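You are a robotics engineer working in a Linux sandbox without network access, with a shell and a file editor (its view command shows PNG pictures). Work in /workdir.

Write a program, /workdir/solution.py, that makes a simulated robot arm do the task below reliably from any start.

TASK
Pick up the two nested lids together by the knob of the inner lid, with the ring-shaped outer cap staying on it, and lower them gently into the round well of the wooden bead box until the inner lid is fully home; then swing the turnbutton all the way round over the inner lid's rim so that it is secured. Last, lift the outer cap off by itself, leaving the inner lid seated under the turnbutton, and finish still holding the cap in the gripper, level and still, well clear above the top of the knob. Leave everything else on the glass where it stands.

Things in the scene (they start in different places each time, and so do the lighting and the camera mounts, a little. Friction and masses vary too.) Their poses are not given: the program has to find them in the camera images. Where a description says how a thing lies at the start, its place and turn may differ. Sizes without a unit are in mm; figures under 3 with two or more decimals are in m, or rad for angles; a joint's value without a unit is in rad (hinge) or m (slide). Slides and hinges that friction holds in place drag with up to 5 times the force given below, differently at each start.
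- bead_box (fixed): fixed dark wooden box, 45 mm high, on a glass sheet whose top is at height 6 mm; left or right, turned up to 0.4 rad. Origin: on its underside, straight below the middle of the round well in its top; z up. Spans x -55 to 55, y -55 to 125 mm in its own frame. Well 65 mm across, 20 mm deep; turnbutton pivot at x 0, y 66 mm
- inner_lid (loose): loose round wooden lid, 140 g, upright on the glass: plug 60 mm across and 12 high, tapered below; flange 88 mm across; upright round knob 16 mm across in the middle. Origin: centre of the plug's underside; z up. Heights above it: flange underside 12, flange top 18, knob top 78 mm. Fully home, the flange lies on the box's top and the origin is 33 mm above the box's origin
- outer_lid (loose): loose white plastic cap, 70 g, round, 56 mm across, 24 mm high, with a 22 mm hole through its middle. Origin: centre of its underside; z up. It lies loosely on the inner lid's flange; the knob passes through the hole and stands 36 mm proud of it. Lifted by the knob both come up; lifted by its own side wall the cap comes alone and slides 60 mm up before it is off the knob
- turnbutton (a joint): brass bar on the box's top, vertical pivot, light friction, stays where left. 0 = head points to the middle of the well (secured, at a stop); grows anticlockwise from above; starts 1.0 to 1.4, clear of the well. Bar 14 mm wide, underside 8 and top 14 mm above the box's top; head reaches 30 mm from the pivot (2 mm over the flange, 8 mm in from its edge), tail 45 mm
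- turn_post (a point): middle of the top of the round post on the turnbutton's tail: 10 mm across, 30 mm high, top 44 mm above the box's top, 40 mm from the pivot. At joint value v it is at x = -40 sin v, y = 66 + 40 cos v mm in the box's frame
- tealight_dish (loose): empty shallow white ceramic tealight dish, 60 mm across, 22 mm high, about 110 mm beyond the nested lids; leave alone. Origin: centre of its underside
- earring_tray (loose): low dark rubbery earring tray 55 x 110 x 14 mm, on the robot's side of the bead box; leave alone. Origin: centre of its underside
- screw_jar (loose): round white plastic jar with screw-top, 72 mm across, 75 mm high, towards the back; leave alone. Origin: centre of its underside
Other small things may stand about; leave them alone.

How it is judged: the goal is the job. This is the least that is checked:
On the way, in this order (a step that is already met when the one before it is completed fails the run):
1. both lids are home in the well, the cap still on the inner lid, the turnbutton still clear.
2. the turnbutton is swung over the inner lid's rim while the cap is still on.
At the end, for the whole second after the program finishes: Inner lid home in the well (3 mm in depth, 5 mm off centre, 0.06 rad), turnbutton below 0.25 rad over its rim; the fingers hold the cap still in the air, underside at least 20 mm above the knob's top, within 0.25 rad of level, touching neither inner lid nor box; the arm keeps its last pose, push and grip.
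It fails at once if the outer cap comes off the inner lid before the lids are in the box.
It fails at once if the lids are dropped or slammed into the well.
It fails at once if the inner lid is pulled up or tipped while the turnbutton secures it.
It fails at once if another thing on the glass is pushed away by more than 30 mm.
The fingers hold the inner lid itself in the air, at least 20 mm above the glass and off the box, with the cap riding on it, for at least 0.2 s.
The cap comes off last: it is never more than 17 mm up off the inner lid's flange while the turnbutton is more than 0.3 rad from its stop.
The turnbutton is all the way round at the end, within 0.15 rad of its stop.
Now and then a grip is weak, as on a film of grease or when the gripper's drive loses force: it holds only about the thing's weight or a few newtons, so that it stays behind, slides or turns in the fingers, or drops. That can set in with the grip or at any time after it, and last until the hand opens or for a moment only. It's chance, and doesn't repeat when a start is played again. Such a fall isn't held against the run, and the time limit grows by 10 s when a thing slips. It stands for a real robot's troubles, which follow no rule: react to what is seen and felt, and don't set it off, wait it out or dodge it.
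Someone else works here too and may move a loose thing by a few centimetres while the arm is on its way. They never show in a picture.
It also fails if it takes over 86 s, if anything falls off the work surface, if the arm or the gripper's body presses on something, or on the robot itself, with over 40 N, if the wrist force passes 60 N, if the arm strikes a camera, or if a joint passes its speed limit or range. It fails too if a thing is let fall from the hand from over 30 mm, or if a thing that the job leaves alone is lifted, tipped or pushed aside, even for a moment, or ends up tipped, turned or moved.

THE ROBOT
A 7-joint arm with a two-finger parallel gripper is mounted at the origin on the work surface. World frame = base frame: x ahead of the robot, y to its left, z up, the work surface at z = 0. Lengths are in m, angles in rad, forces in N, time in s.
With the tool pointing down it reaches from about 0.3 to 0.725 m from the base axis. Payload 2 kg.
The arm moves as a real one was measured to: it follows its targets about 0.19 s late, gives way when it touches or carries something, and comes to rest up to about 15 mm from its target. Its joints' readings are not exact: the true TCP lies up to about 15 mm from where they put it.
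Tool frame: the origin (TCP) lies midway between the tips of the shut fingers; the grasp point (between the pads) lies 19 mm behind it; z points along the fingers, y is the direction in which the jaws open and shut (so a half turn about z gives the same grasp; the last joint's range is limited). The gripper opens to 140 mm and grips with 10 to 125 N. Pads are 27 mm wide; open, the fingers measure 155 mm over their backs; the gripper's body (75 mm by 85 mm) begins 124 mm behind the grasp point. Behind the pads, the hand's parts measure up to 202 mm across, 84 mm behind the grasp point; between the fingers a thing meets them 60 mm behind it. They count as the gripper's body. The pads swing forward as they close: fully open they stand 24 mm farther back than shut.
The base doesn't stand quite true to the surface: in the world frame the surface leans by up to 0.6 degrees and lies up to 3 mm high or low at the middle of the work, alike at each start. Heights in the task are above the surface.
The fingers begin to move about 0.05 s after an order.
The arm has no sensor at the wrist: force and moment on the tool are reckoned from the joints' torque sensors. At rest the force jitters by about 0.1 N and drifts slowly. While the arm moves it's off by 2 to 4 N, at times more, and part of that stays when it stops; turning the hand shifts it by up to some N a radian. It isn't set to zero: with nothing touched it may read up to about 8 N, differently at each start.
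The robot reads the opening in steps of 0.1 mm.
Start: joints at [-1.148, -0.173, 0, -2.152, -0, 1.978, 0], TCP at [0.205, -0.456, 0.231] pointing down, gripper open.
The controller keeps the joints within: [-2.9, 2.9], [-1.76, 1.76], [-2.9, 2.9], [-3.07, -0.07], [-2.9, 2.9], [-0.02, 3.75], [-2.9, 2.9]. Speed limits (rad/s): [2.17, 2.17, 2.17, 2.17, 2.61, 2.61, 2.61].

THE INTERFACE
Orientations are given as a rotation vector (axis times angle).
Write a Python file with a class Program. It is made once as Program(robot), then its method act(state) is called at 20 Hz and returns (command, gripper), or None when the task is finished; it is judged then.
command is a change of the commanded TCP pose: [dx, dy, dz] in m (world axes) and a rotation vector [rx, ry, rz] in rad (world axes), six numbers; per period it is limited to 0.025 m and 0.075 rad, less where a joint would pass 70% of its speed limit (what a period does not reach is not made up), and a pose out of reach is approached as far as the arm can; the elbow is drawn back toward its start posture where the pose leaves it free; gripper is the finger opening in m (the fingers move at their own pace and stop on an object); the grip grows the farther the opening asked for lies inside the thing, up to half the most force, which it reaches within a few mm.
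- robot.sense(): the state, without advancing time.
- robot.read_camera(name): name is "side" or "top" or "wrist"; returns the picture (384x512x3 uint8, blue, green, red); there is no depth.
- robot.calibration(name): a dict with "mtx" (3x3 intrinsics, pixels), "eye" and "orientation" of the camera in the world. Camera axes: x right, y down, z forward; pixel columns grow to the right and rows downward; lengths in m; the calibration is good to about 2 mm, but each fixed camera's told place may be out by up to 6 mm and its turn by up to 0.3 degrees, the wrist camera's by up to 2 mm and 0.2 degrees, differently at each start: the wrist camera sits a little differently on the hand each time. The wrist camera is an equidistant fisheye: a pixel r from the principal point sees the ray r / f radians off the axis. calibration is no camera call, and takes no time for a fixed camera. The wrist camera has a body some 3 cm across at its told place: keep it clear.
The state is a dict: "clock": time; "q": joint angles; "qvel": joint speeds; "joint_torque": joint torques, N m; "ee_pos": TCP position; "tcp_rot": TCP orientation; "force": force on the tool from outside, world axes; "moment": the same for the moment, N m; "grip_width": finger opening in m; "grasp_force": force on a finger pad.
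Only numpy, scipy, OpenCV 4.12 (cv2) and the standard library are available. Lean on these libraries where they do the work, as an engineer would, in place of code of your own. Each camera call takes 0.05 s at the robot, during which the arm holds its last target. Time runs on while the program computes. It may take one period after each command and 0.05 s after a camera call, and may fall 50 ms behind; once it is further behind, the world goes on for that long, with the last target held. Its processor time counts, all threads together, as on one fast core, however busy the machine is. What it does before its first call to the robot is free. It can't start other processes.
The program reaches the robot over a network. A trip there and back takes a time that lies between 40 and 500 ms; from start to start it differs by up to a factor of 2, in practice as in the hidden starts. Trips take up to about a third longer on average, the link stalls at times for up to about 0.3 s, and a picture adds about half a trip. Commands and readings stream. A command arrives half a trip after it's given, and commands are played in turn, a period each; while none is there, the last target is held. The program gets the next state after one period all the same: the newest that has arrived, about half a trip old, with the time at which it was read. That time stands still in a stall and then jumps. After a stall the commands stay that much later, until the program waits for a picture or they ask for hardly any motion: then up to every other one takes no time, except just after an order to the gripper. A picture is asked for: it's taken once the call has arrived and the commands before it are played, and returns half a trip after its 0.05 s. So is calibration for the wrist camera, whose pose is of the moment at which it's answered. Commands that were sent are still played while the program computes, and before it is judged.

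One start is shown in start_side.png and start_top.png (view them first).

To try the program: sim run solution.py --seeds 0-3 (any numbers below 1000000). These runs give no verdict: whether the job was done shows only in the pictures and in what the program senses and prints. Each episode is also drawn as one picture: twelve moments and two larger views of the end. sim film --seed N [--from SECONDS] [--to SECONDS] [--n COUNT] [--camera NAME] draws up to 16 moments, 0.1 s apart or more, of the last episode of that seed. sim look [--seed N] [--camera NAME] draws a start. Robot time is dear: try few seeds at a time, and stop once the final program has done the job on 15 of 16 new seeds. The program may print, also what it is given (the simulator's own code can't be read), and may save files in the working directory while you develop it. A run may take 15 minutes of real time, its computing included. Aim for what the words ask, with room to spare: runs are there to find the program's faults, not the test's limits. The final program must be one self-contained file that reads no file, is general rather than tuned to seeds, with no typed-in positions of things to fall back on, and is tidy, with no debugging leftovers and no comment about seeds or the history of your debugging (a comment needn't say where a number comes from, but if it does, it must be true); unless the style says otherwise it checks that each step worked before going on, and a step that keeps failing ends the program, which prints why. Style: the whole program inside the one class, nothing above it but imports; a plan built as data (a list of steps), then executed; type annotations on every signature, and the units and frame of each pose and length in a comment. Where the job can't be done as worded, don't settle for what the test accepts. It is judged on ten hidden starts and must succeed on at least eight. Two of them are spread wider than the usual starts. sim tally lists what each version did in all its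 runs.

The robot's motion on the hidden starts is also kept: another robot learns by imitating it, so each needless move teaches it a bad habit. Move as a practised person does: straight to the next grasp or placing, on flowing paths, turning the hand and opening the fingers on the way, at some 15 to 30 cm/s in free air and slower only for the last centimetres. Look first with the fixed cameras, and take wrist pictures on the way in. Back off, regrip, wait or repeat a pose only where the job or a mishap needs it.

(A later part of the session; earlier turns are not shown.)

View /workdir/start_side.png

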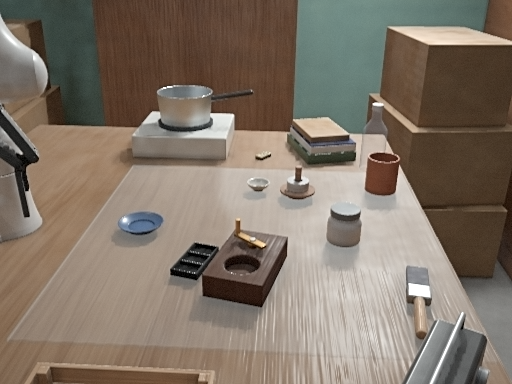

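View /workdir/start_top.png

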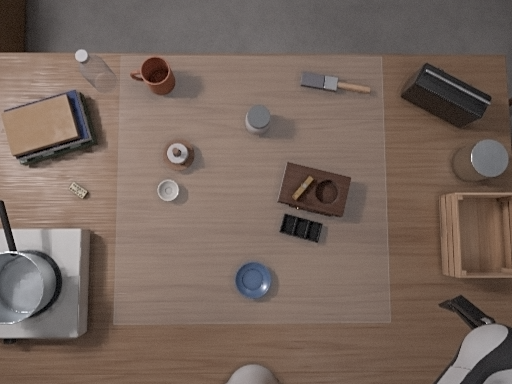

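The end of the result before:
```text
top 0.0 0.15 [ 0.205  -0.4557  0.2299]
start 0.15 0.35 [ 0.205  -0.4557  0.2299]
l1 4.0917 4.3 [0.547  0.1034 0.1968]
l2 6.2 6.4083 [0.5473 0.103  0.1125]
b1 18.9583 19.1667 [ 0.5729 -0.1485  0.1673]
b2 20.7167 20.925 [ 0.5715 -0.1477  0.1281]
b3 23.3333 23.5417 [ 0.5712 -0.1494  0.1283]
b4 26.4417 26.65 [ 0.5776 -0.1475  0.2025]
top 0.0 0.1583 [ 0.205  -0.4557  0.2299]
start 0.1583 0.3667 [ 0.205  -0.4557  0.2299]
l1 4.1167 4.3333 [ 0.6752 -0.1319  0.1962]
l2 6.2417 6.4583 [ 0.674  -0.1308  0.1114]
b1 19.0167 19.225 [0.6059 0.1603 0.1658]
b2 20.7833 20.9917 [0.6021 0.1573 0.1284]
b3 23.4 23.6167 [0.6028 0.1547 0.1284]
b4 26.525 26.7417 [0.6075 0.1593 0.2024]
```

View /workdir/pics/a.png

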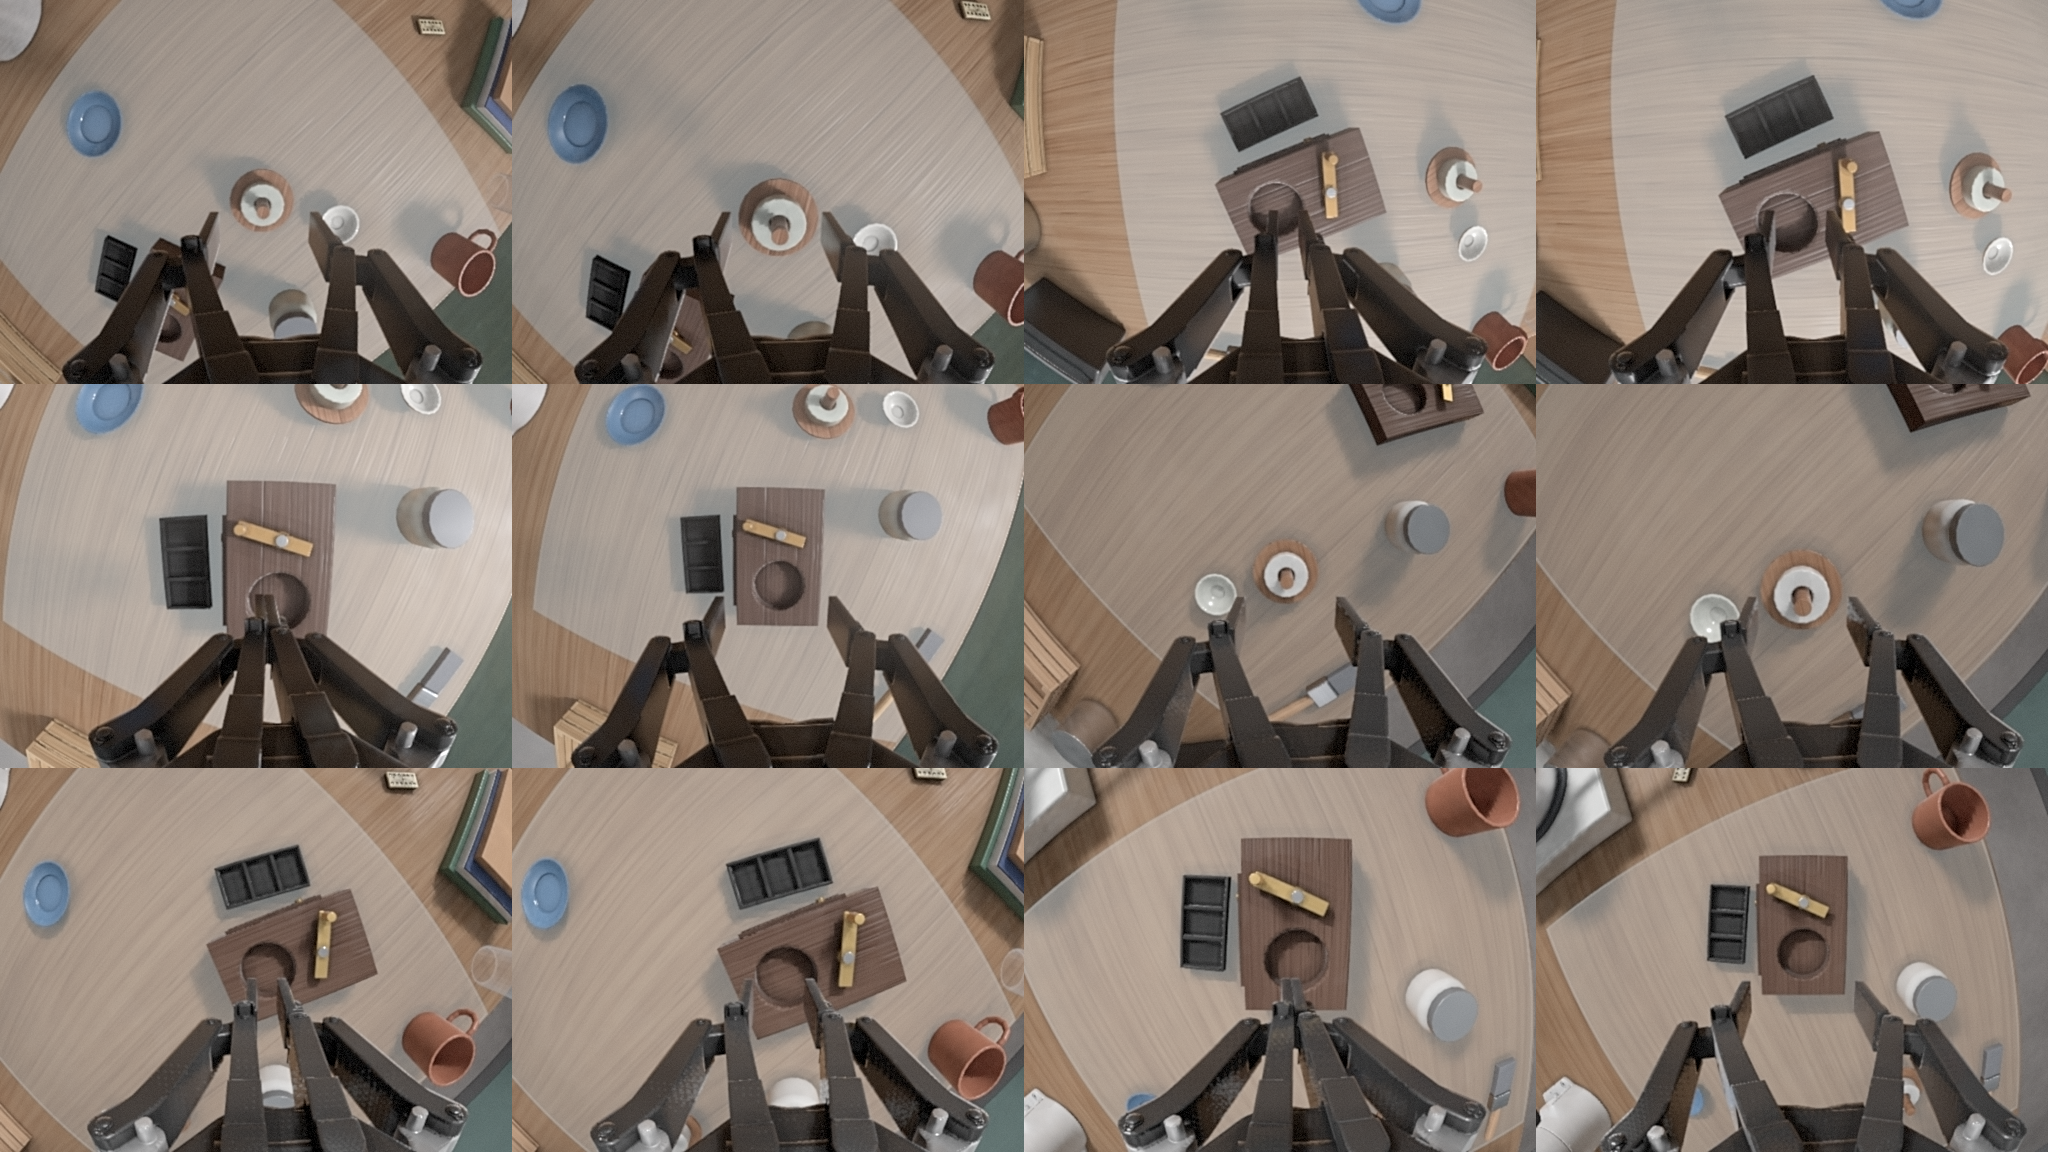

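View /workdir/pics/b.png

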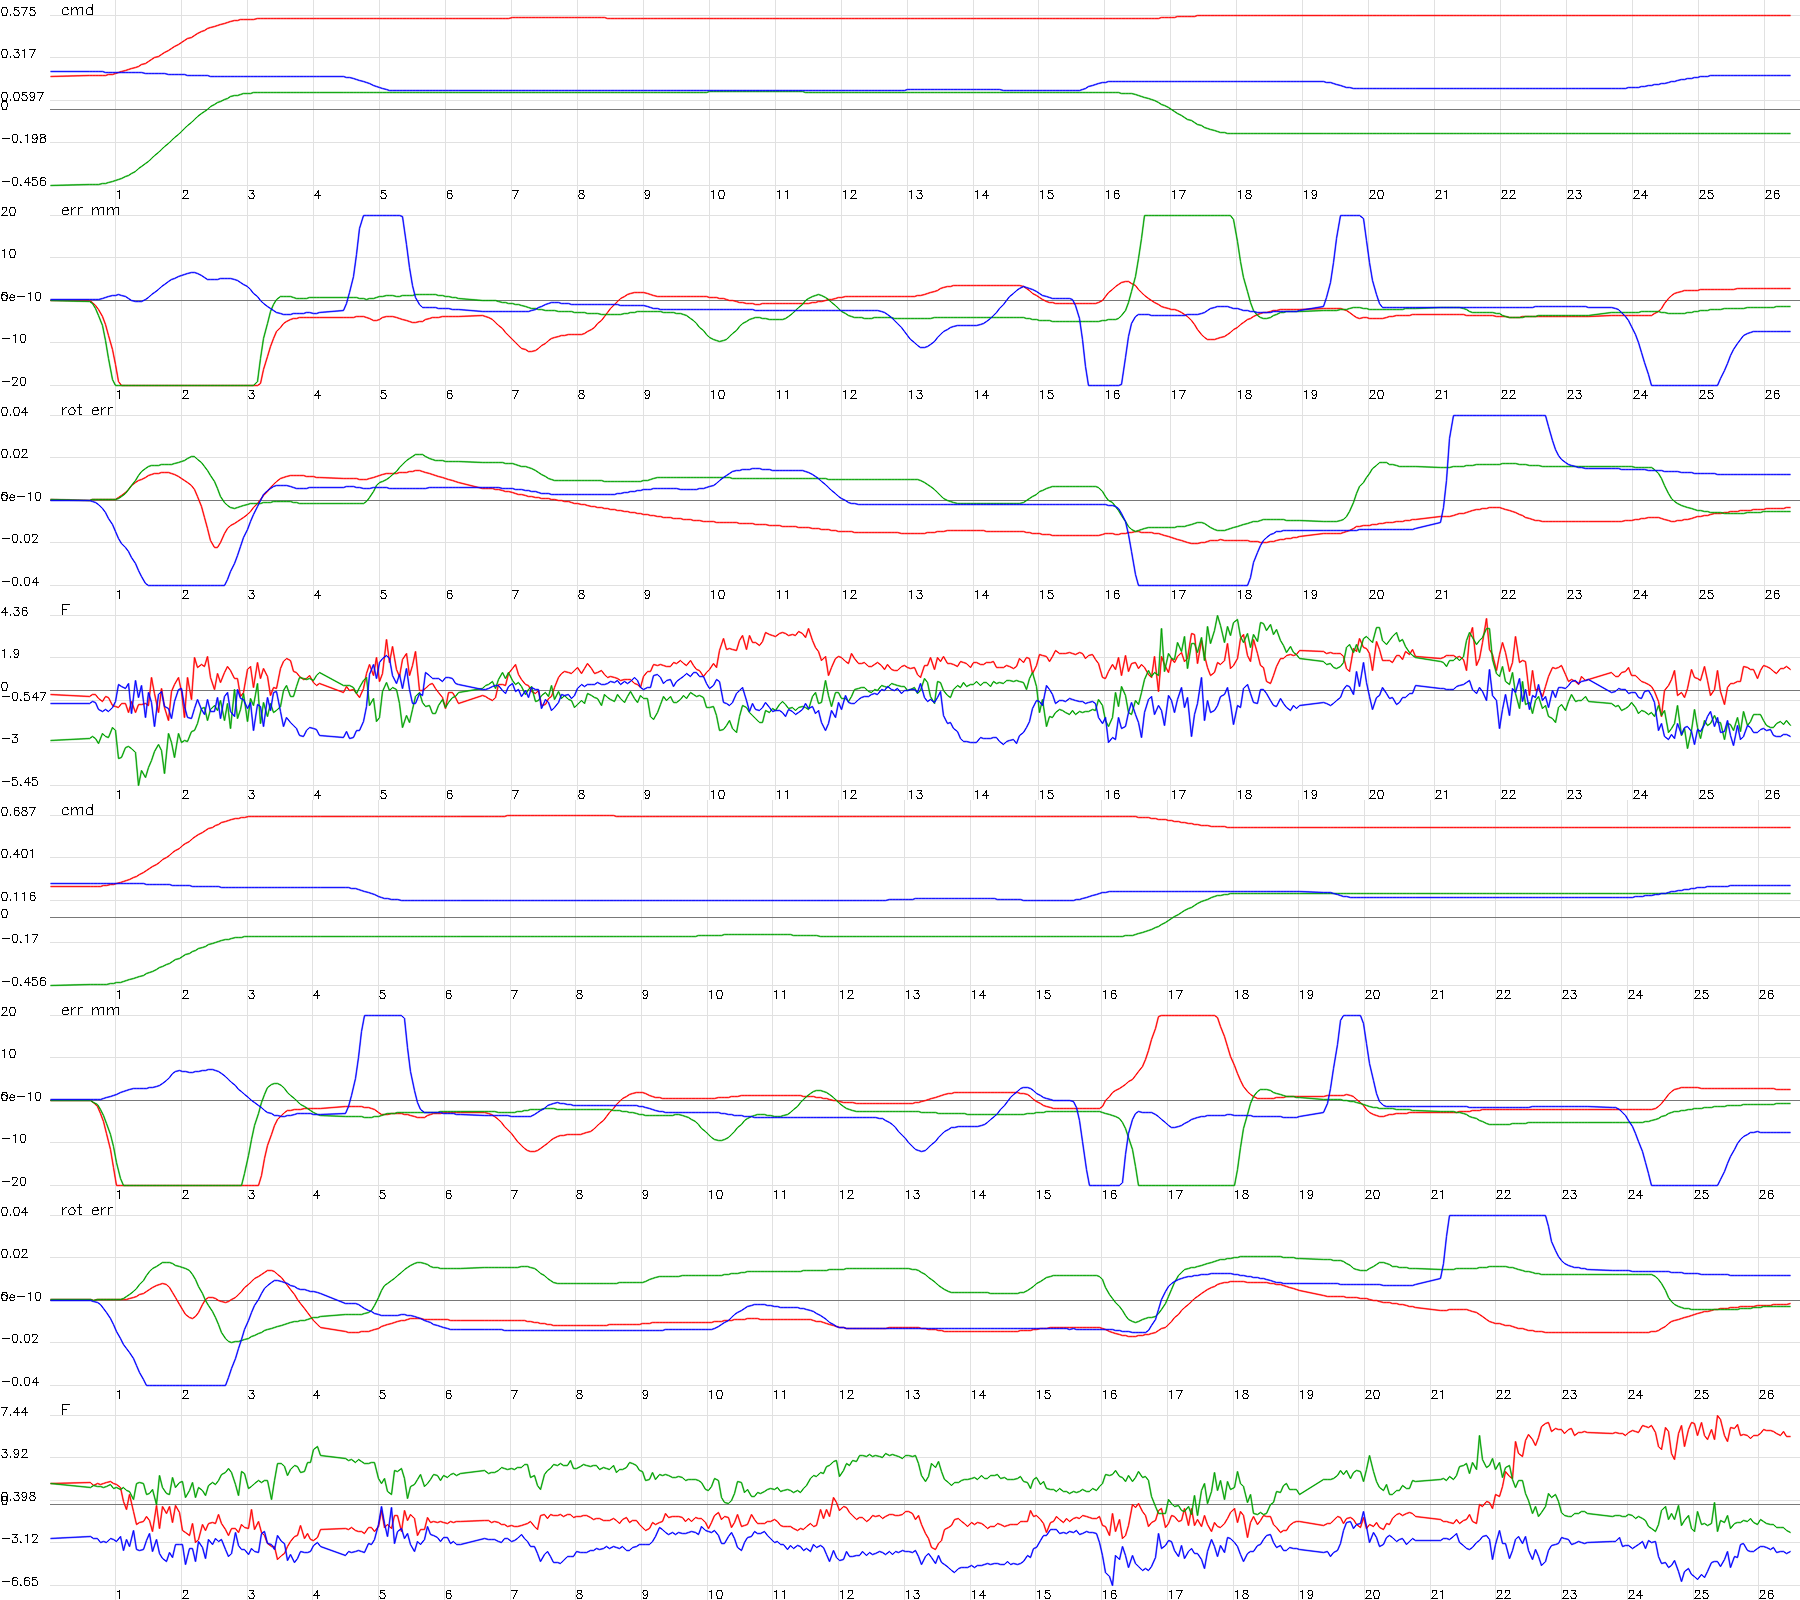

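```bash
cd /workdir/dev; cat >> common.py <<'E'
DH=[(0,.333,0),(0,0,-1),(0,.316,1),(.0825,0,1),(-.0825,.384,-1),(0,0,1),(.088,0,1)]
def fk(q):
    T=np.eye(4);ax=[];og=[]
    for (a,d,s),t in zip(DH,q):
        ca,sa=(1,0) if s==0 else (0,s);c,n=np.cos(t),np.sin(t)
        T=T@np.array([[c,-n,0,a],[n*ca,c*ca,-sa,-d*sa],[n*sa,c*sa,ca,d*ca],[0,0,0,1]]);ax.append(T[:3,2]);og.append(T[:3,3])
    return T,np.array(ax),np.array(og)
def jac(q,p):
    T,ax,og=fk(q);return np.vstack([np.cross(ax,p-og).T,ax.T])
E
python3 -c "
from common import *
ser=[]
for f in sorted(glob.glob('../d/p1_*')):
    log,pics=pickle.load(open(f,'rb'))
    for l in log[::120]:
        st=l[0];T=fk(st['q'])[0];print(T[:3,:3].T@(st['ee_pos']-T[:3,3]),(R.from_matrix(T[:3,:3]).inv()*R.from_rotvec(st['tcp_rot'])).as_rotvec(),st['q'])
    t=np.array([l[0]['clock'] for l in log]);E=[]
    for i,l in enumerate(log):
        st=l[0];c=log[max(i-6,0)]
        e=np.r_[st['ee_pos']-c[1],(R.from_rotvec(st['tcp_rot'])*R.from_rotvec(c[2]).inv()).as_rotvec()]
        E.append(np.linalg.pinv(jac(st['q'],st['ee_pos']))@e)
    E=np.clip(E,-.03,.03);V=np.clip([l[0]['qvel'] for l in log],-.1,.1)
    ser+=[('e246',t,E[:,[1,3,5]]),('v246',t,V[:,[1,3,5]]),('e1357',t,E[:,[0,2,4,6]]),('v1357',t,V[:,[0,2,4,6]])]
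    print(np.diff(t)[:60], [ (round(l[0]['clock'],2),round(l[0]['grip_width'],4)) for l in log[:30]])
plot(ser,'../pics/b.png',h=220)
"
```

View /workdir/pics/b.png

```text
[ 0.     -0.      0.3509] [ 0.  0. -0.] [-1.148  -0.171   0.     -2.1519  0.      1.9784 -0.    ]
[-0.     -0.      0.3509] [ 0. -0.  0.] [ 0.0014  0.1281  0.1835 -2.1089 -0.0227  2.2196  0.9926]
[-0.     -0.      0.3509] [ 0. -0. -0.] [ 0.1516  0.132   0.033  -2.1006 -0.0227  2.2201  1.0002]
[ 0.     -0.      0.3509] [0. 0. 0.] [-0.1515  0.1364 -0.0994 -1.9519  0.0007  2.1012 -0.215 ]
[-0.     -0.      0.3509] [ 0. -0.  0.] [-0.2061  0.1279 -0.045  -1.8679  0.0035  2.002   0.9568]
[0.5917 0.05   0.05   0.05   0.05   0.05   0.05   0.05   0.05   0.05   0.05   0.05   0.05   0.05   0.05   0.05   0.05   0.05   0.05   0.05   0.05   0.05
 0.05   0.05   0.05   0.05   0.05   0.05   0.05   0.05   0.05   0.05   0.05   0.05   0.05   0.05   0.05   0.05   0.05   0.05   0.05   0.05   0.05   0.05
 0.05   0.05   0.05   0.05   0.05   0.05   0.05   0.05   0.05   0.05   0.05   0.05   0.05   0.05   0.05   0.05  ] [(0.0, 0.14), (0.59, 0.14), (0.64, 0.14), (0.69, 0.14), (0.74, 0.1301), (0.79, 0.1176), (0.84, 0.1052), (0.89, 0.0927), (0.94, 0.0802), (0.99, 0.0707), (1.04, 0.07), (1.09, 0.07), (1.14, 0.07), (1.19, 0.07), (1.24, 0.07), (1.29, 0.07), (1.34, 0.07), (1.39, 0.07), (1.44, 0.07), (1.49, 0.07), (1.54, 0.07), (1.59, 0.07), (1.64, 0.07), (1.69, 0.07), (1.74, 0.07), (1.79, 0.07), (1.84, 0.07), (1.89, 0.07), (1.94, 0.07), (1.99, 0.07)]
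[-0.     -0.      0.3509] [ 0. -0.  0.] [-1.148  -0.171   0.     -2.1519 -0.      1.9784  0.    ]
[-0.     -0.      0.3509] [ 0. -0.  0.] [-0.2578  0.5073  0.0883 -1.5508 -0.062   2.0419  0.6625]
[-0.     -0.      0.3509] [ 0. -0.  0.] [-0.1981  0.5109  0.0172 -1.5425 -0.0267  2.0419  0.6426]
[-0.     -0.      0.3509] [ 0. -0.  0.] [ 0.1693  0.2733  0.0952 -1.7597 -0.0212  2.014   1.0536]
[-0.      0.      0.3509] [-0. -0.  0.] [ 0.2903  0.2307 -0.0361 -1.7276  0.0056  1.9605  2.2323]
[0.6167 0.05   0.05   0.05   0.05   0.05   0.05   0.05   0.05   0.05   0.05   0.05   0.05   0.05   0.05   0.05   0.05   0.05   0.05   0.05   0.05   0.05
 0.05   0.05   0.05   0.05   0.05   0.05   0.05   0.05   0.05   0.05   0.05   0.05   0.05   0.05   0.05   0.05   0.05   0.05   0.05   0.05   0.05   0.05
 0.05   0.05   0.05   0.05   0.05   0.05   0.05   0.05   0.05   0.05   0.05   0.05   0.05   0.05   0.05   0.05  ] [(0.0, 0.14), (0.62, 0.14), (0.67, 0.14), (0.72, 0.14), (0.77, 0.1321), (0.82, 0.1197), (0.87, 0.1073), (0.92, 0.0948), (0.97, 0.0822), (1.02, 0.0712), (1.07, 0.07), (1.12, 0.07), (1.17, 0.07), (1.22, 0.07), (1.27, 0.07), (1.32, 0.07), (1.37, 0.07), (1.42, 0.07), (1.47, 0.07), (1.52, 0.07), (1.57, 0.07), (1.62, 0.07), (1.67, 0.07), (1.72, 0.07), (1.77, 0.07), (1.82, 0.07), (1.87, 0.07), (1.92, 0.07), (1.97, 0.07), (2.02, 0.07)]
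```

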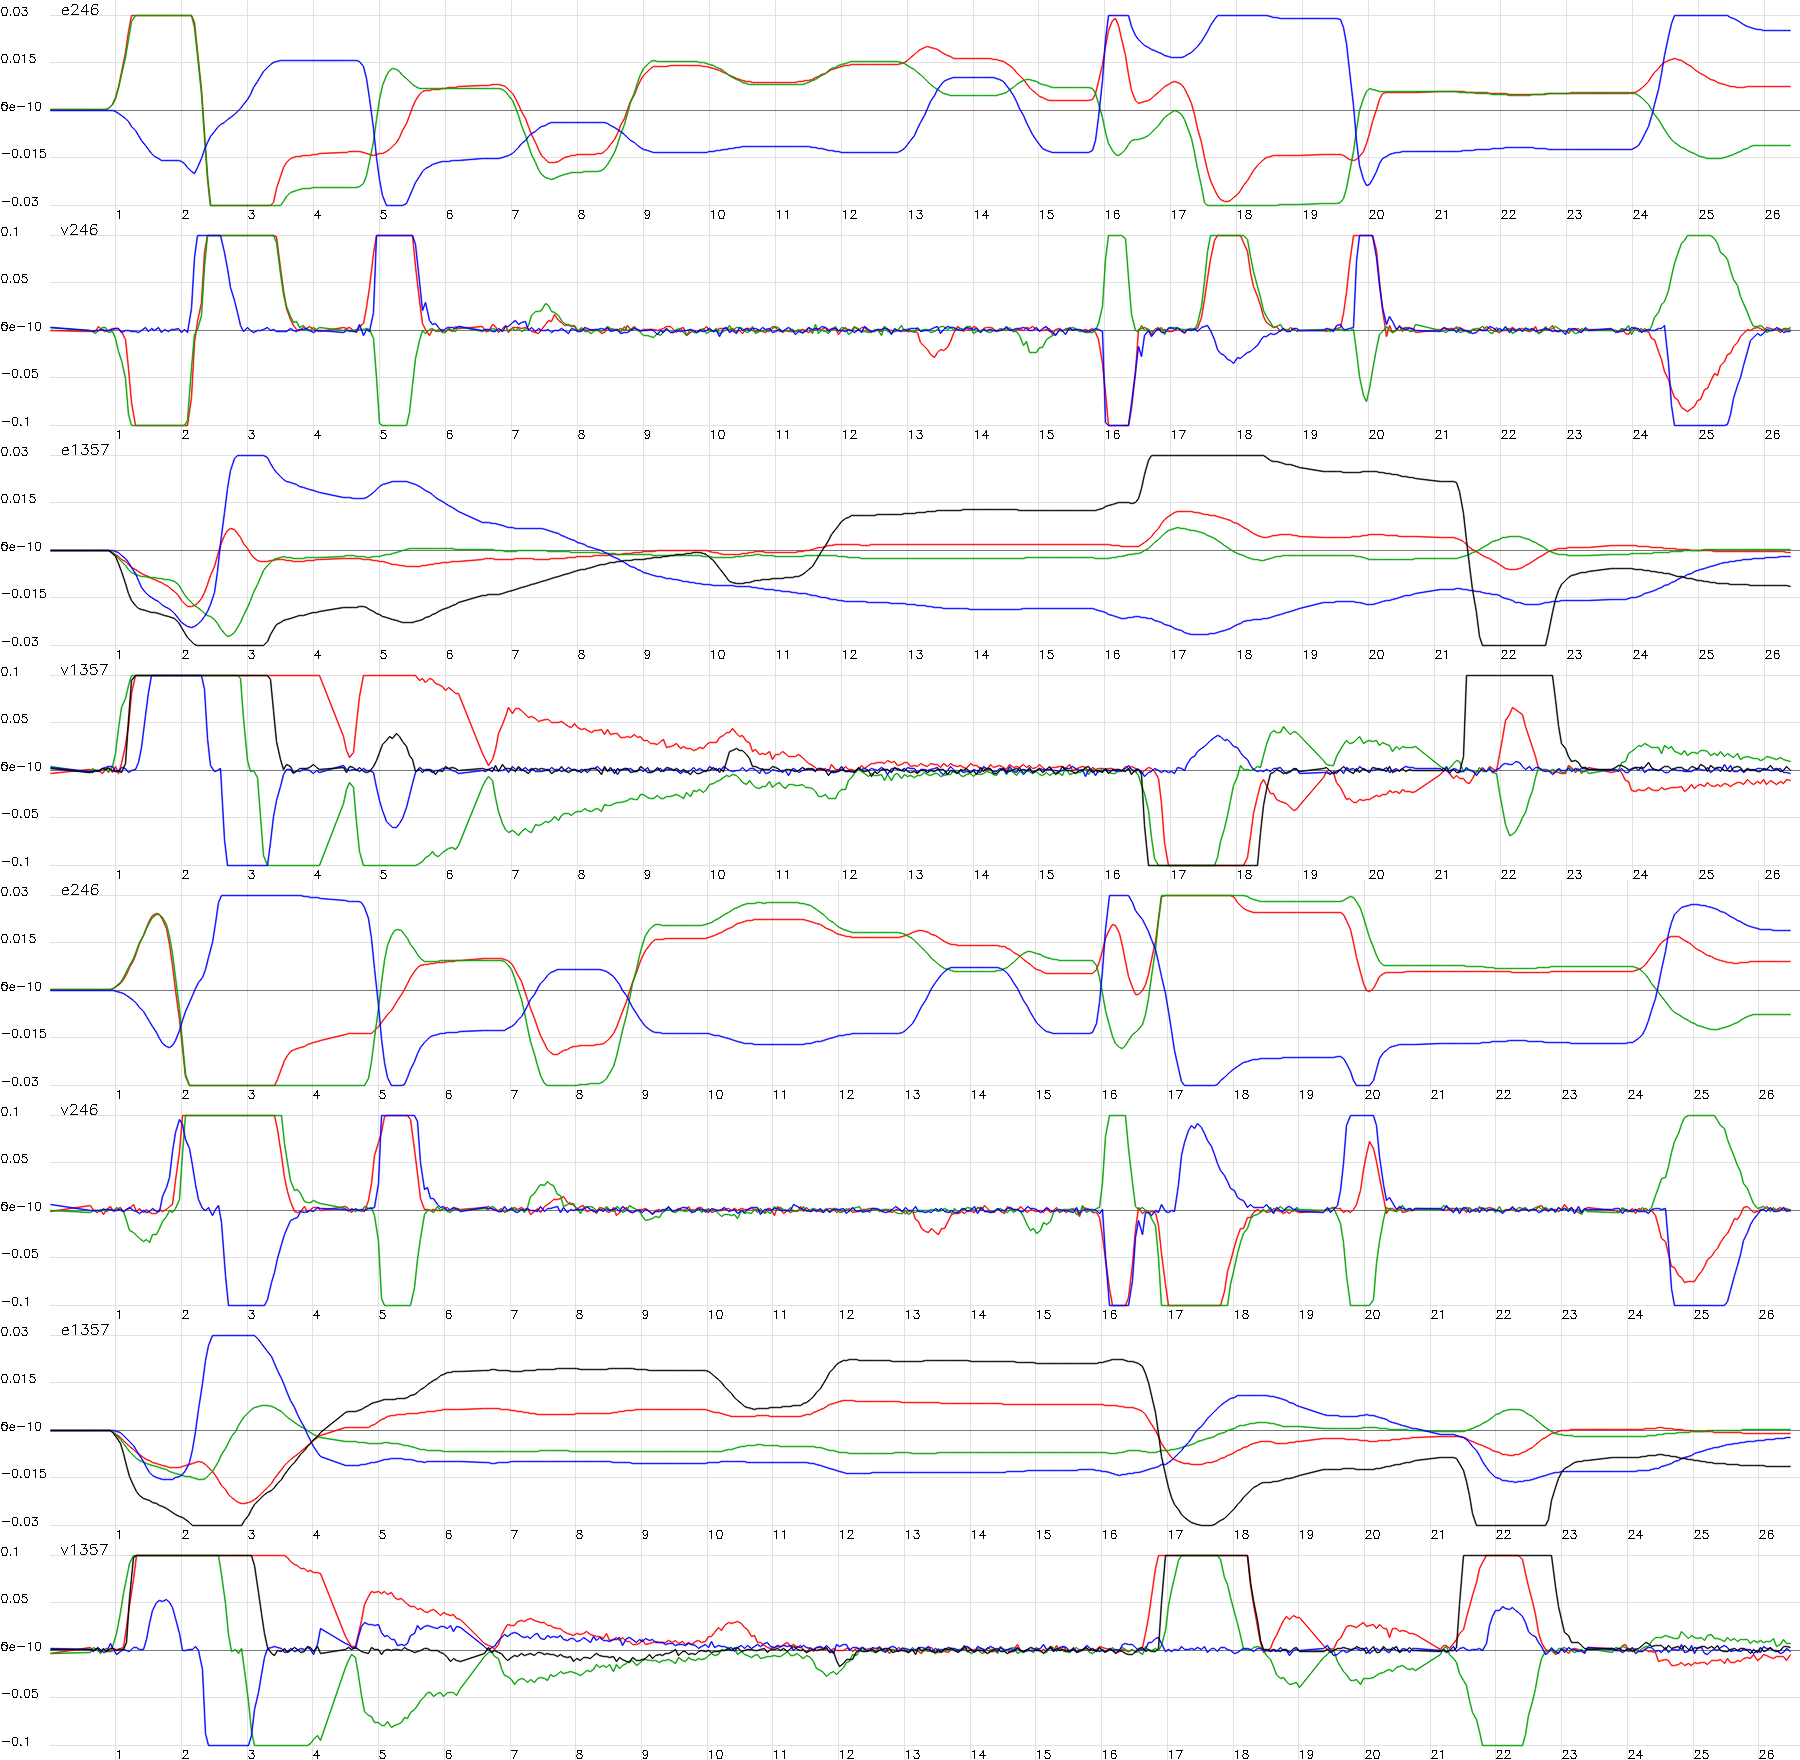

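```bash
cd /workdir/dev; cat > ident.py <<'E'
from common import *
from scipy.optimize import least_squares
Q0=np.array([-1.148,-.173,0,-2.152,0,1.978,0])
def tcp(q):
    T,ax,og=fk(q);p=T[:3,3]+.3509*T[:3,2];return p,T[:3,:3],np.vstack([np.cross(ax,p-og).T,ax.T])
def targets(log,al):
    q=Q0.copy();off=tcp(q)[0]-log[0][0]['ee_pos'];dR=R.from_matrix(tcp(q)[1])*R.from_rotvec(log[0][0]['tcp_rot']).inv();out=[]
    for l in log:
        for it in range(3):
            p,Rm,J=tcp(q);e=np.r_[l[1]+off-p,(R.from_rotvec(l[2])*R.from_rotvec(log[0][0]['tcp_rot']).inv()*R.from_matrix(tcp(Q0)[1])*R.from_matrix(Rm).inv()).as_rotvec()]
            Jp=np.linalg.pinv(J);q=q+Jp@e+(np.eye(7)-Jp@J)@(Q0-q)*al*(it==0)
        out.append(q)
    return np.array(out)
if __name__=='__main__':
  ser=[]
  for f in sorted(glob.glob('../d/p1_*')):
    log,pics=pickle.load(open(f,'rb'));q=np.array([l[0]['q'] for l in log]);v=np.array([l[0]['qvel'] for l in log]);t=np.array([l[0]['clock'] for l in log])
    for al in [.01,.015,.02,.025,.03,.04,.05]:
        qd=targets(log,al);print(al,np.sqrt(((qd[:-6]-q[6:])**2).mean(0)))
E
python3 ident.py
```

```text
0.01 [0.4692 0.0251 0.4847 0.0215 0.0773 0.017  0.0643]
0.015 [0.4542 0.0238 0.4692 0.0215 0.0737 0.0171 0.0619]
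0.02 [0.4473 0.0231 0.4621 0.0215 0.0719 0.0171 0.0607]
0.025 [0.4435 0.0227 0.4582 0.0215 0.0709 0.0171 0.06  ]
0.03 [0.4413 0.0225 0.4559 0.0215 0.0703 0.0172 0.0596]
0.04 [0.4388 0.0222 0.4534 0.0215 0.0696 0.0172 0.0591]
0.05 [0.4376 0.022  0.4521 0.0215 0.0693 0.0172 0.0589]
0.01 [0.2427 0.0241 0.2811 0.0301 0.1095 0.0199 0.0736]
0.015 [0.2392 0.0233 0.2756 0.0301 0.1041 0.0198 0.0717]
0.02 [0.2387 0.0229 0.2741 0.03   0.1019 0.0197 0.0711]
0.025 [0.239  0.0226 0.2739 0.03   0.1008 0.0196 0.0709]
0.03 [0.2394 0.0223 0.274  0.03   0.1003 0.0195 0.0708]
0.04 [0.2403 0.0219 0.2747 0.0299 0.0998 0.0194 0.0708]
0.05 [0.241  0.0217 0.2753 0.0299 0.0997 0.0193 0.0709]
```

```bash
cd /workdir/dev; sed -i 's/@(Q0-q)\*al/@((Q0-q)*np.eye(7)[2])*al/; s/for al in \[.01,.015,.02,.025,.03,.04,.05\]/for al in [.02,.03,.04,.05,.06,.08,.1]/' ident.py; python3 ident.py
```

```text
0.02 [0.0905 0.0203 0.095  0.0214 0.0217 0.0175 0.0293]
0.03 [0.0249 0.0206 0.0284 0.0214 0.0175 0.0176 0.0277]
0.04 [0.0227 0.0208 0.0211 0.0214 0.0164 0.0176 0.0274]
0.05 [0.0494 0.0211 0.0474 0.0214 0.0164 0.0176 0.0276]
0.06 [0.0698 0.0213 0.0678 0.0214 0.0166 0.0177 0.0279]
0.08 [0.0978 0.0216 0.0958 0.0214 0.0174 0.0177 0.0285]
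0.1 [0.1161 0.0219 0.114  0.0214 0.018  0.0177 0.0292]
0.02 [0.0427 0.0239 0.0538 0.0303 0.0233 0.0204 0.0247]
0.03 [0.0126 0.0235 0.0153 0.0303 0.0131 0.0203 0.0235]
0.04 [0.0153 0.0231 0.0142 0.0302 0.0173 0.0202 0.0251]
0.05 [0.0273 0.0229 0.0292 0.0302 0.0225 0.0201 0.0268]
0.06 [0.0369 0.0227 0.0409 0.0302 0.0267 0.0201 0.0281]
0.08 [0.0506 0.0224 0.0572 0.0301 0.0322 0.02   0.0301]
0.1 [0.0598 0.0222 0.068  0.0301 0.0355 0.0199 0.0313]
```

```bash
cd /workdir/dev; which gcc cc; cat > ident2.py <<'E'
from ident import *
from scipy.interpolate import interp1d
from scipy.signal import savgol_filter
D=[]
for f in sorted(glob.glob('../d/p1_*')):
    log,pics=pickle.load(open(f,'rb'));q=np.array([l[0]['q'] for l in log]);v=np.array([l[0]['qvel'] for l in log]);t=np.array([l[0]['clock'] for l in log])
    qd=targets(log,.035)
    ok=np.array([i>8 and i<len(t)-3 and abs(t[i+2]-t[i-8]-.5)<.01 for i in range(len(t))])
    a=np.gradient(v,t,axis=0);vv=np.gradient(q,t,axis=0)
    J=np.array([tcp(x)[2] for x in q]);Z=np.array([tcp(x)[1][:,2] for x in q])
    D.append((t,q,vv,a,qd,ok,J,Z))
Kq=np.array([40,30,50,25,35,25,10.]);Dq=np.array([4,6,5,5,3,2,1.])
def taus(x,d):
    t,q,v,a,qd,ok,J,Z=d;lag,kx,kr,dx,dr,back,m=x[:7];ar=x[7:14]
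    n=np.arange(len(t));e=interp1d(n,qd,axis=0,fill_value='extrapolate')(n-lag)-q
    Jf=J.copy();Jf[:,:3]+=np.cross(J[:,3:].transpose(0,2,1),-back*Z[:,None]).transpose(0,2,1)
    mv=lambda w,y:np.einsum('nij,i,nik,nk->nj',Jf,np.repeat(w,3),Jf,y)
    return Kq*e+mv([kx,kr],e)-Dq*v-mv([dx,dr],v)-mv([m,0],a)-ar*a
def res(x):
    r=[]
    for d in D:
        tau=taus(x,d)-x[14:21]*np.sign(d[2])-x[21:28]-x[28]*d[6][:,2]
        r.append(tau[(abs(d[2])>.015)&d[5][:,None]])
    return np.r_[np.concatenate(r),x[21:28]*.3]
x0=np.r_[3,400,15,37,2,.24,3,[.2]*7,[.5]*7,[0]*7,0]
s=least_squares(res,x0,loss='soft_l1',f_scale=.1,x_scale='jac');x=s.x;print(x[:7],x[7:14],x[14:21],x[21:28],x[28],np.median(abs(s.fun)),sep='\n')
ser=[]
for d in D:
    tau=np.clip(taus(x,d)-x[28]*d[6][:,2],-2,2)*d[5][:,None];ser+=[('246',d[0],tau[:,[1,3,5]]),('v',d[0],np.clip(d[2][:,[1,3,5]],-.1,.1)),('1357',d[0],tau[:,[0,2,4,6]])]
plot(ser,'../pics/b.png')
E
python3 ident2.py
```

View /workdir/pics/b.png

```text
[  5.0128 199.6697   3.5831  13.1681   0.3562   0.2016   2.3023]
[ 0.1772  0.2366 -0.9759 -0.1561 -0.184   0.0713 -0.021 ]
[0.2828 0.6332 0.1214 0.6174 0.69   0.5288 0.2507]
[ 0.0568 -0.1478  0.2957 -0.0826 -0.0684 -0.1332 -0.084 ]
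1.0055261501823782
0.11215316358876676
which: no gcc in (/usr/local/sbin:/usr/local/bin:/usr/sbin:/usr/bin:/sbin:/bin)
which: no cc in (/usr/local/sbin:/usr/local/bin:/usr/sbin:/usr/bin:/sbin:/bin)
```

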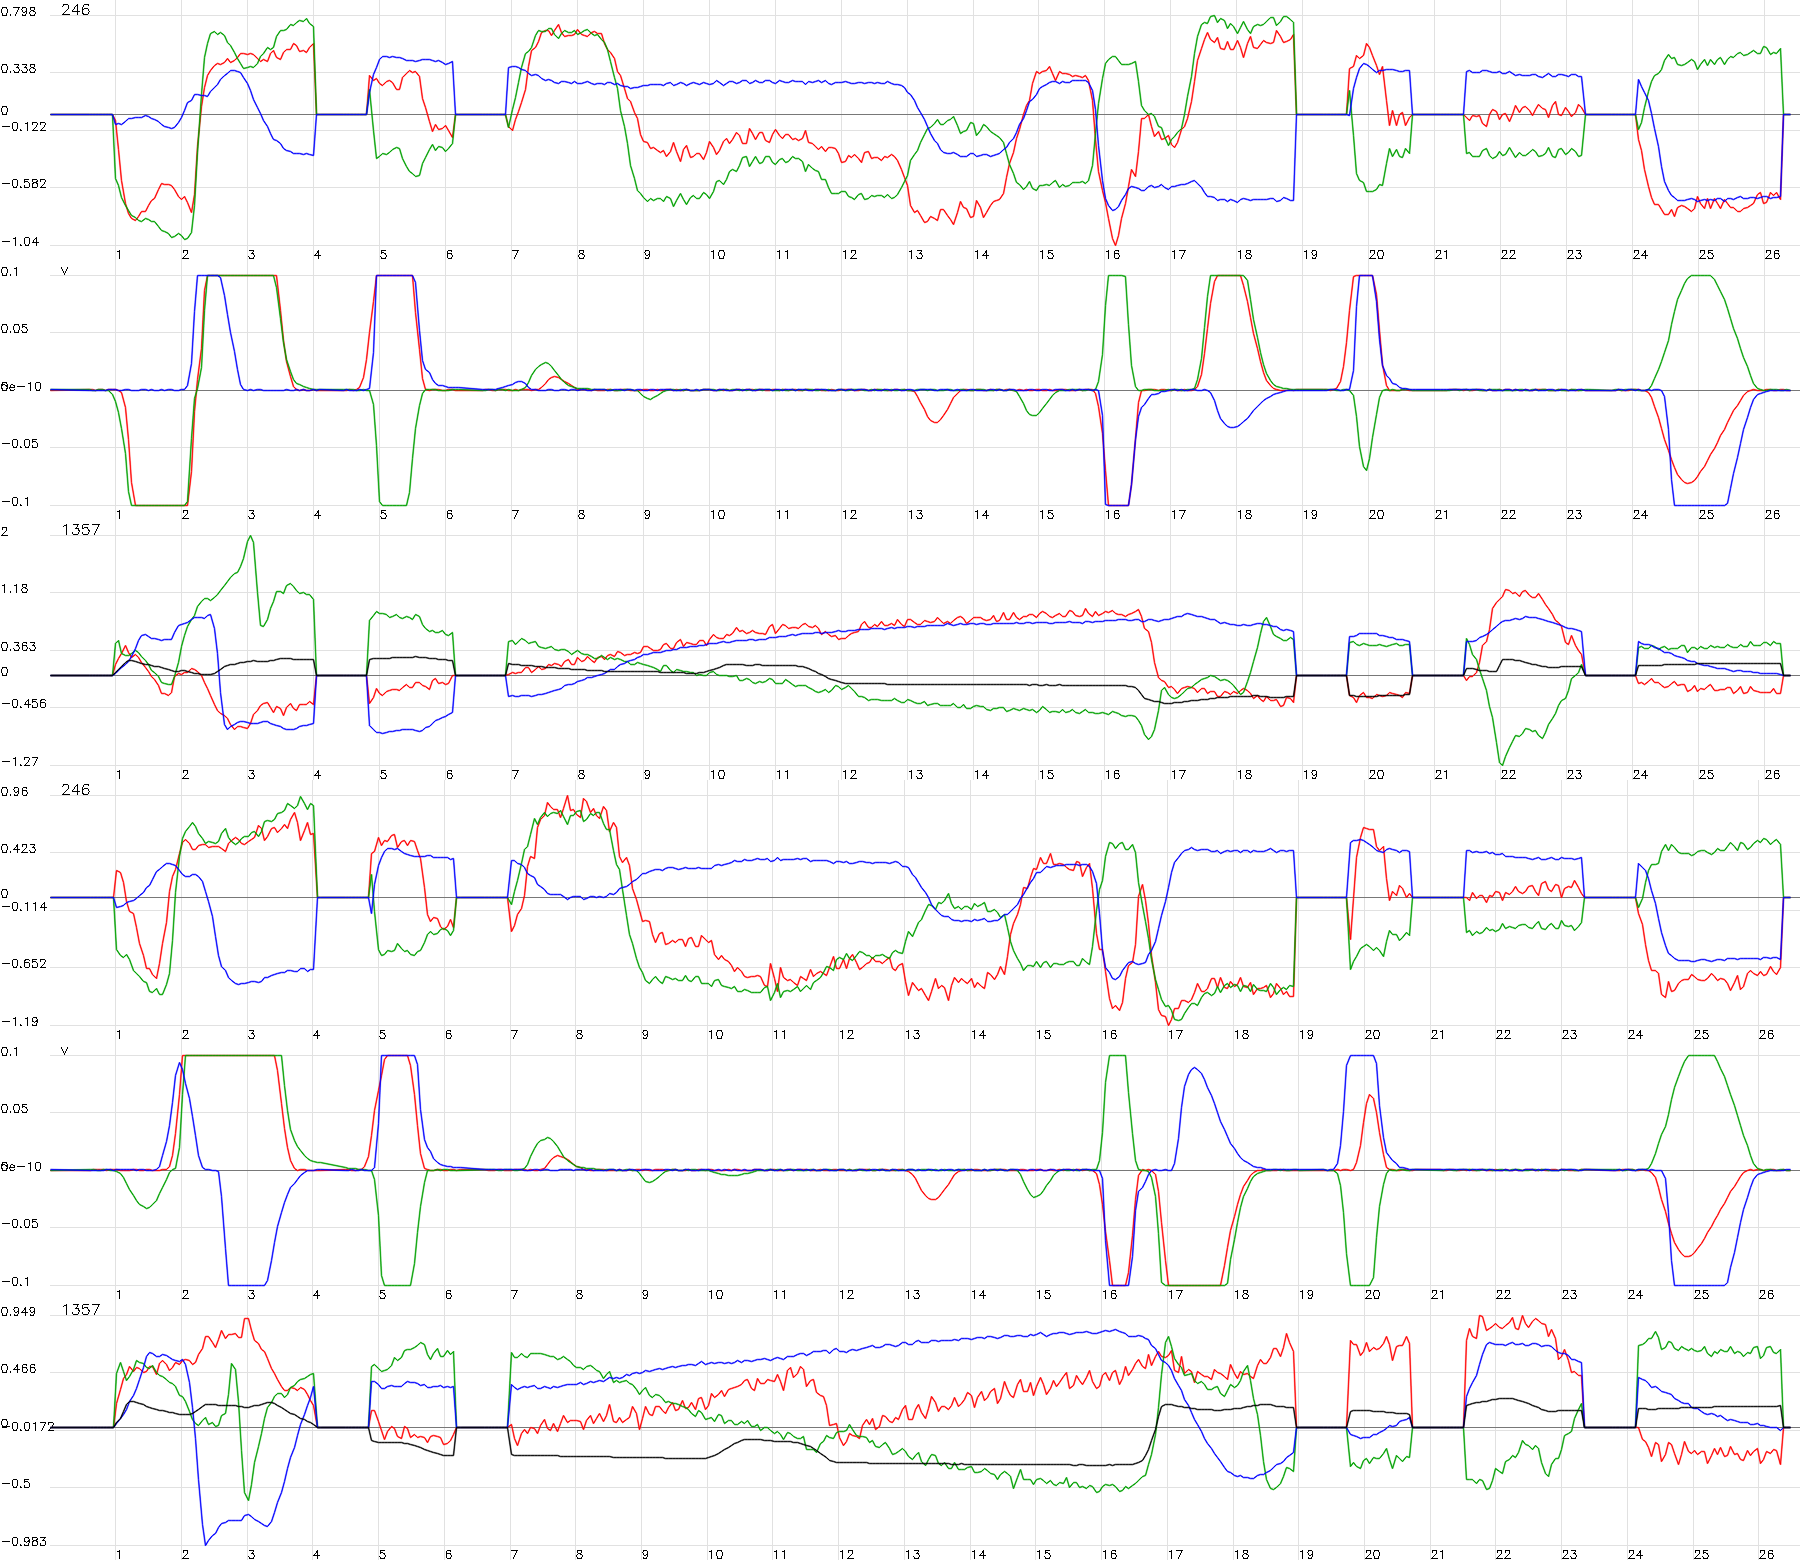

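```bash
cd /workdir/dev; cat > ident3.py <<'E'
from ident import *
import sys
MS=[4.97,.647,3.229,3.588,1.226,1.667,1.9];CM=[(0,0,-.048),(0,-.029,0),(.0275,.039,-.0665),(-.053,.104,.027),(-.012,.041,-.038),(.06,-.014,-.01),(0,0,.135)];IN=[.02,.02,.03,.025,.025,.004,.01]
def mass(q):
    T=np.eye(4);ax=[];og=[];M=np.zeros((7,7))
    for i,((a,d,s),t) in enumerate(zip(DH,q)):
        ca,sa=(1,0) if s==0 else (0,s);c,n=np.cos(t),np.sin(t)
        T=T@np.array([[c,-n,0,a],[n*ca,c*ca,-sa,-d*sa],[n*sa,c*sa,ca,d*ca],[0,0,0,1]]);ax.append(T[:3,2]);og.append(T[:3,3])
        A=np.array(ax);Jv=np.cross(A,T[:3,:3]@CM[i]+T[:3,3]-np.array(og));M[:i+1,:i+1]+=MS[i]*Jv@Jv.T+IN[i]*A@A.T
    return M
def prep(log):
    q=np.array([l[0]['q'] for l in log]);t=np.array([l[0]['clock'] for l in log])
    t=t.copy();t[0]=t[1]-.05
    return dict(t=t,q=q,qa=targets(log,.03),qb=targets(log,.04),J=np.array([tcp(x)[2] for x in q]),Z=np.array([tcp(x)[1][:,2] for x in q]),M=np.array([mass(x) for x in q]))
names=dict(lag=[.13],al=[.5],kx=[400,15],dx=[37,2],back=[.24],kq=[40,30,50,25,35,25,10],dq=[4,6,5,5,3,2,1],ar=[.15],f=[.7,.8,.7,.8,.7,.6,.25],b=[0]*7,g=[0.])
x0=np.concatenate(list(names.values())).astype(float);sl={};k=0
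for n,v in names.items(): sl[n]=slice(k,k+len(v));k+=len(v)
def mats(P,J,Z,M):
    Jf=np.repeat(J[None],len(P['f']),0);Jf[:,:3]-=P['back'][:,:,None]*np.cross(J[3:].T,Z).T
    K=np.einsum('bij,bi,bik->bjk',Jf,np.repeat(P['kx'],3,1),Jf)+P['kq'][:,None]*np.eye(7)
    D=np.einsum('bij,bi,bik->bjk',Jf,np.repeat(P['dx'],3,1),Jf)+P['dq'][:,None]*np.eye(7)
    return K,D,M+P['ar'][:,:,None]*np.eye(7)
def sim(X,d,h=.0125):
    P={n:X[:,s] for n,s in sl.items()};B=len(X);t=d['t'];q=np.tile(d['q'][0],(B,1));v=q*0;fr=q*0;out=[q];ar=np.arange(B)
    QD=d['qa'][None]+P['al'][:,:,None]*(d['qb']-d['qa'])[None]
    tk=np.stack([t,t+.05-1e-6],1).ravel();ik=np.stack([np.arange(len(t))-1,np.arange(len(t))],1).ravel().clip(0);tk=np.maximum.accumulate(tk)
    for i in range(len(t)-1):
        K,D,M=mats(P,d['J'][i],d['Z'][i],d['M'][i]);n=max(1,round((t[i+1]-t[i])/h));dt=max((t[i+1]-t[i])/n,1e-4)
        A=np.linalg.inv(M+dt*D+dt*dt*K*.5)*dt;dg=1/np.einsum('bii->bi',A)
        for k in range(n):
            u=np.interp(t[i]+(k+.5)*dt-P['lag'][:,0],tk,ik);i0=u.astype(int).clip(0,len(t)-2);w=(u-i0)[:,None];qd=QD[ar,i0]*(1-w)+QD[ar,i0+1]*w
            tau=(K@(qd-q-.5*dt*v)[...,None]-D@v[...,None])[...,0]+P['b']-P['g']*d['J'][i][2]
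            vn=v+(A@(tau+fr)[...,None])[...,0]
            for it in range(2):
                for j in range(7):
                    nf=np.clip(fr[:,j]-vn[:,j]*dg[:,j],-P['f'][:,j],P['f'][:,j]);vn+=A[:,:,j]*(nf-fr[:,j])[:,None];fr[:,j]=nf
            v=vn;q=q+dt*v
        out.append(q)
    return np.array(out).transpose(1,0,2)
def resid(X,d):
    e=sim(X,d)-d['q'];c=np.einsum('nij,bnj->bni',d['J'],e)
    return np.concatenate([c[...,:3]*1e3,c[...,3:]*300,e[...,[2]]*50],-1)
if __name__=='__main__':
    from multiprocessing import Pool
    DS=[prep(pickle.load(open(f,'rb'))[0]) for f in sorted(glob.glob(sys.argv[1]))]
    sc=np.where(x0==0,.2,abs(x0)*.5);sc[sl['g']]=2;sc[sl['kq']]*=.3;x=x0.copy();pool=Pool(4)
    for it in range(9):
        X=np.vstack([x,x+np.diag(sc*.03)]);rs=pool.starmap(resid,[(X,d) for d in DS]);r=np.concatenate([a.reshape(len(X),-1) for a in rs],1)
        Jm=(r[1:]-r[0]).T/.03;w=1/(1+abs(r[0]));H=Jm.T@(Jm*w[:,None]);g=Jm.T@(w*r[0])+10*(x-x0)/sc
        print(it,abs(r[0]).mean(),flush=True);x=x-sc*np.linalg.solve(H+np.eye(len(x))*(10+30),g)
    for n,s in sl.items(): print(n,x[s])
    np.save('model.npy',x)
    plot([('res',d['t'],a[0][:,:3].clip(-4,4)) for d,a in zip(DS,rs)],'../pics/b.png')
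E
export OMP_NUM_THREADS=1 OPENBLAS_NUM_THREADS=1; time python3 ident3.py '../d/p1_*'
```

View /workdir/pics/b.png

```text
0 1.9364267434207472
1 0.4396360798102801
2 0.24177737449993356
3 0.22785359610386063
4 0.2246983111862634
5 0.2233527009964275
6 0.22261743778780568
7 0.22216300459116556
8 0.22186011468067324
lag [0.1628]
al [0.8605]
kx [382.6088  13.1116]
dx [39.2095  1.8757]
back [0.2365]
kq [37.9993 29.5161 51.3003 24.502  33.8939 24.503   9.2861]
dq [5.6666 6.911  6.5298 5.9451 3.7933 2.6068 1.2917]
ar [0.0595]
f [0.6662 1.0481 0.6087 0.8176 0.8142 0.5906 0.3518]
b [-0.2159  0.2129 -0.1638 -0.0237 -0.0351  0.0733  0.073 ]
g [1.6954]

real	0m6.289s
user	0m9.175s
sys	0m0.311s
```

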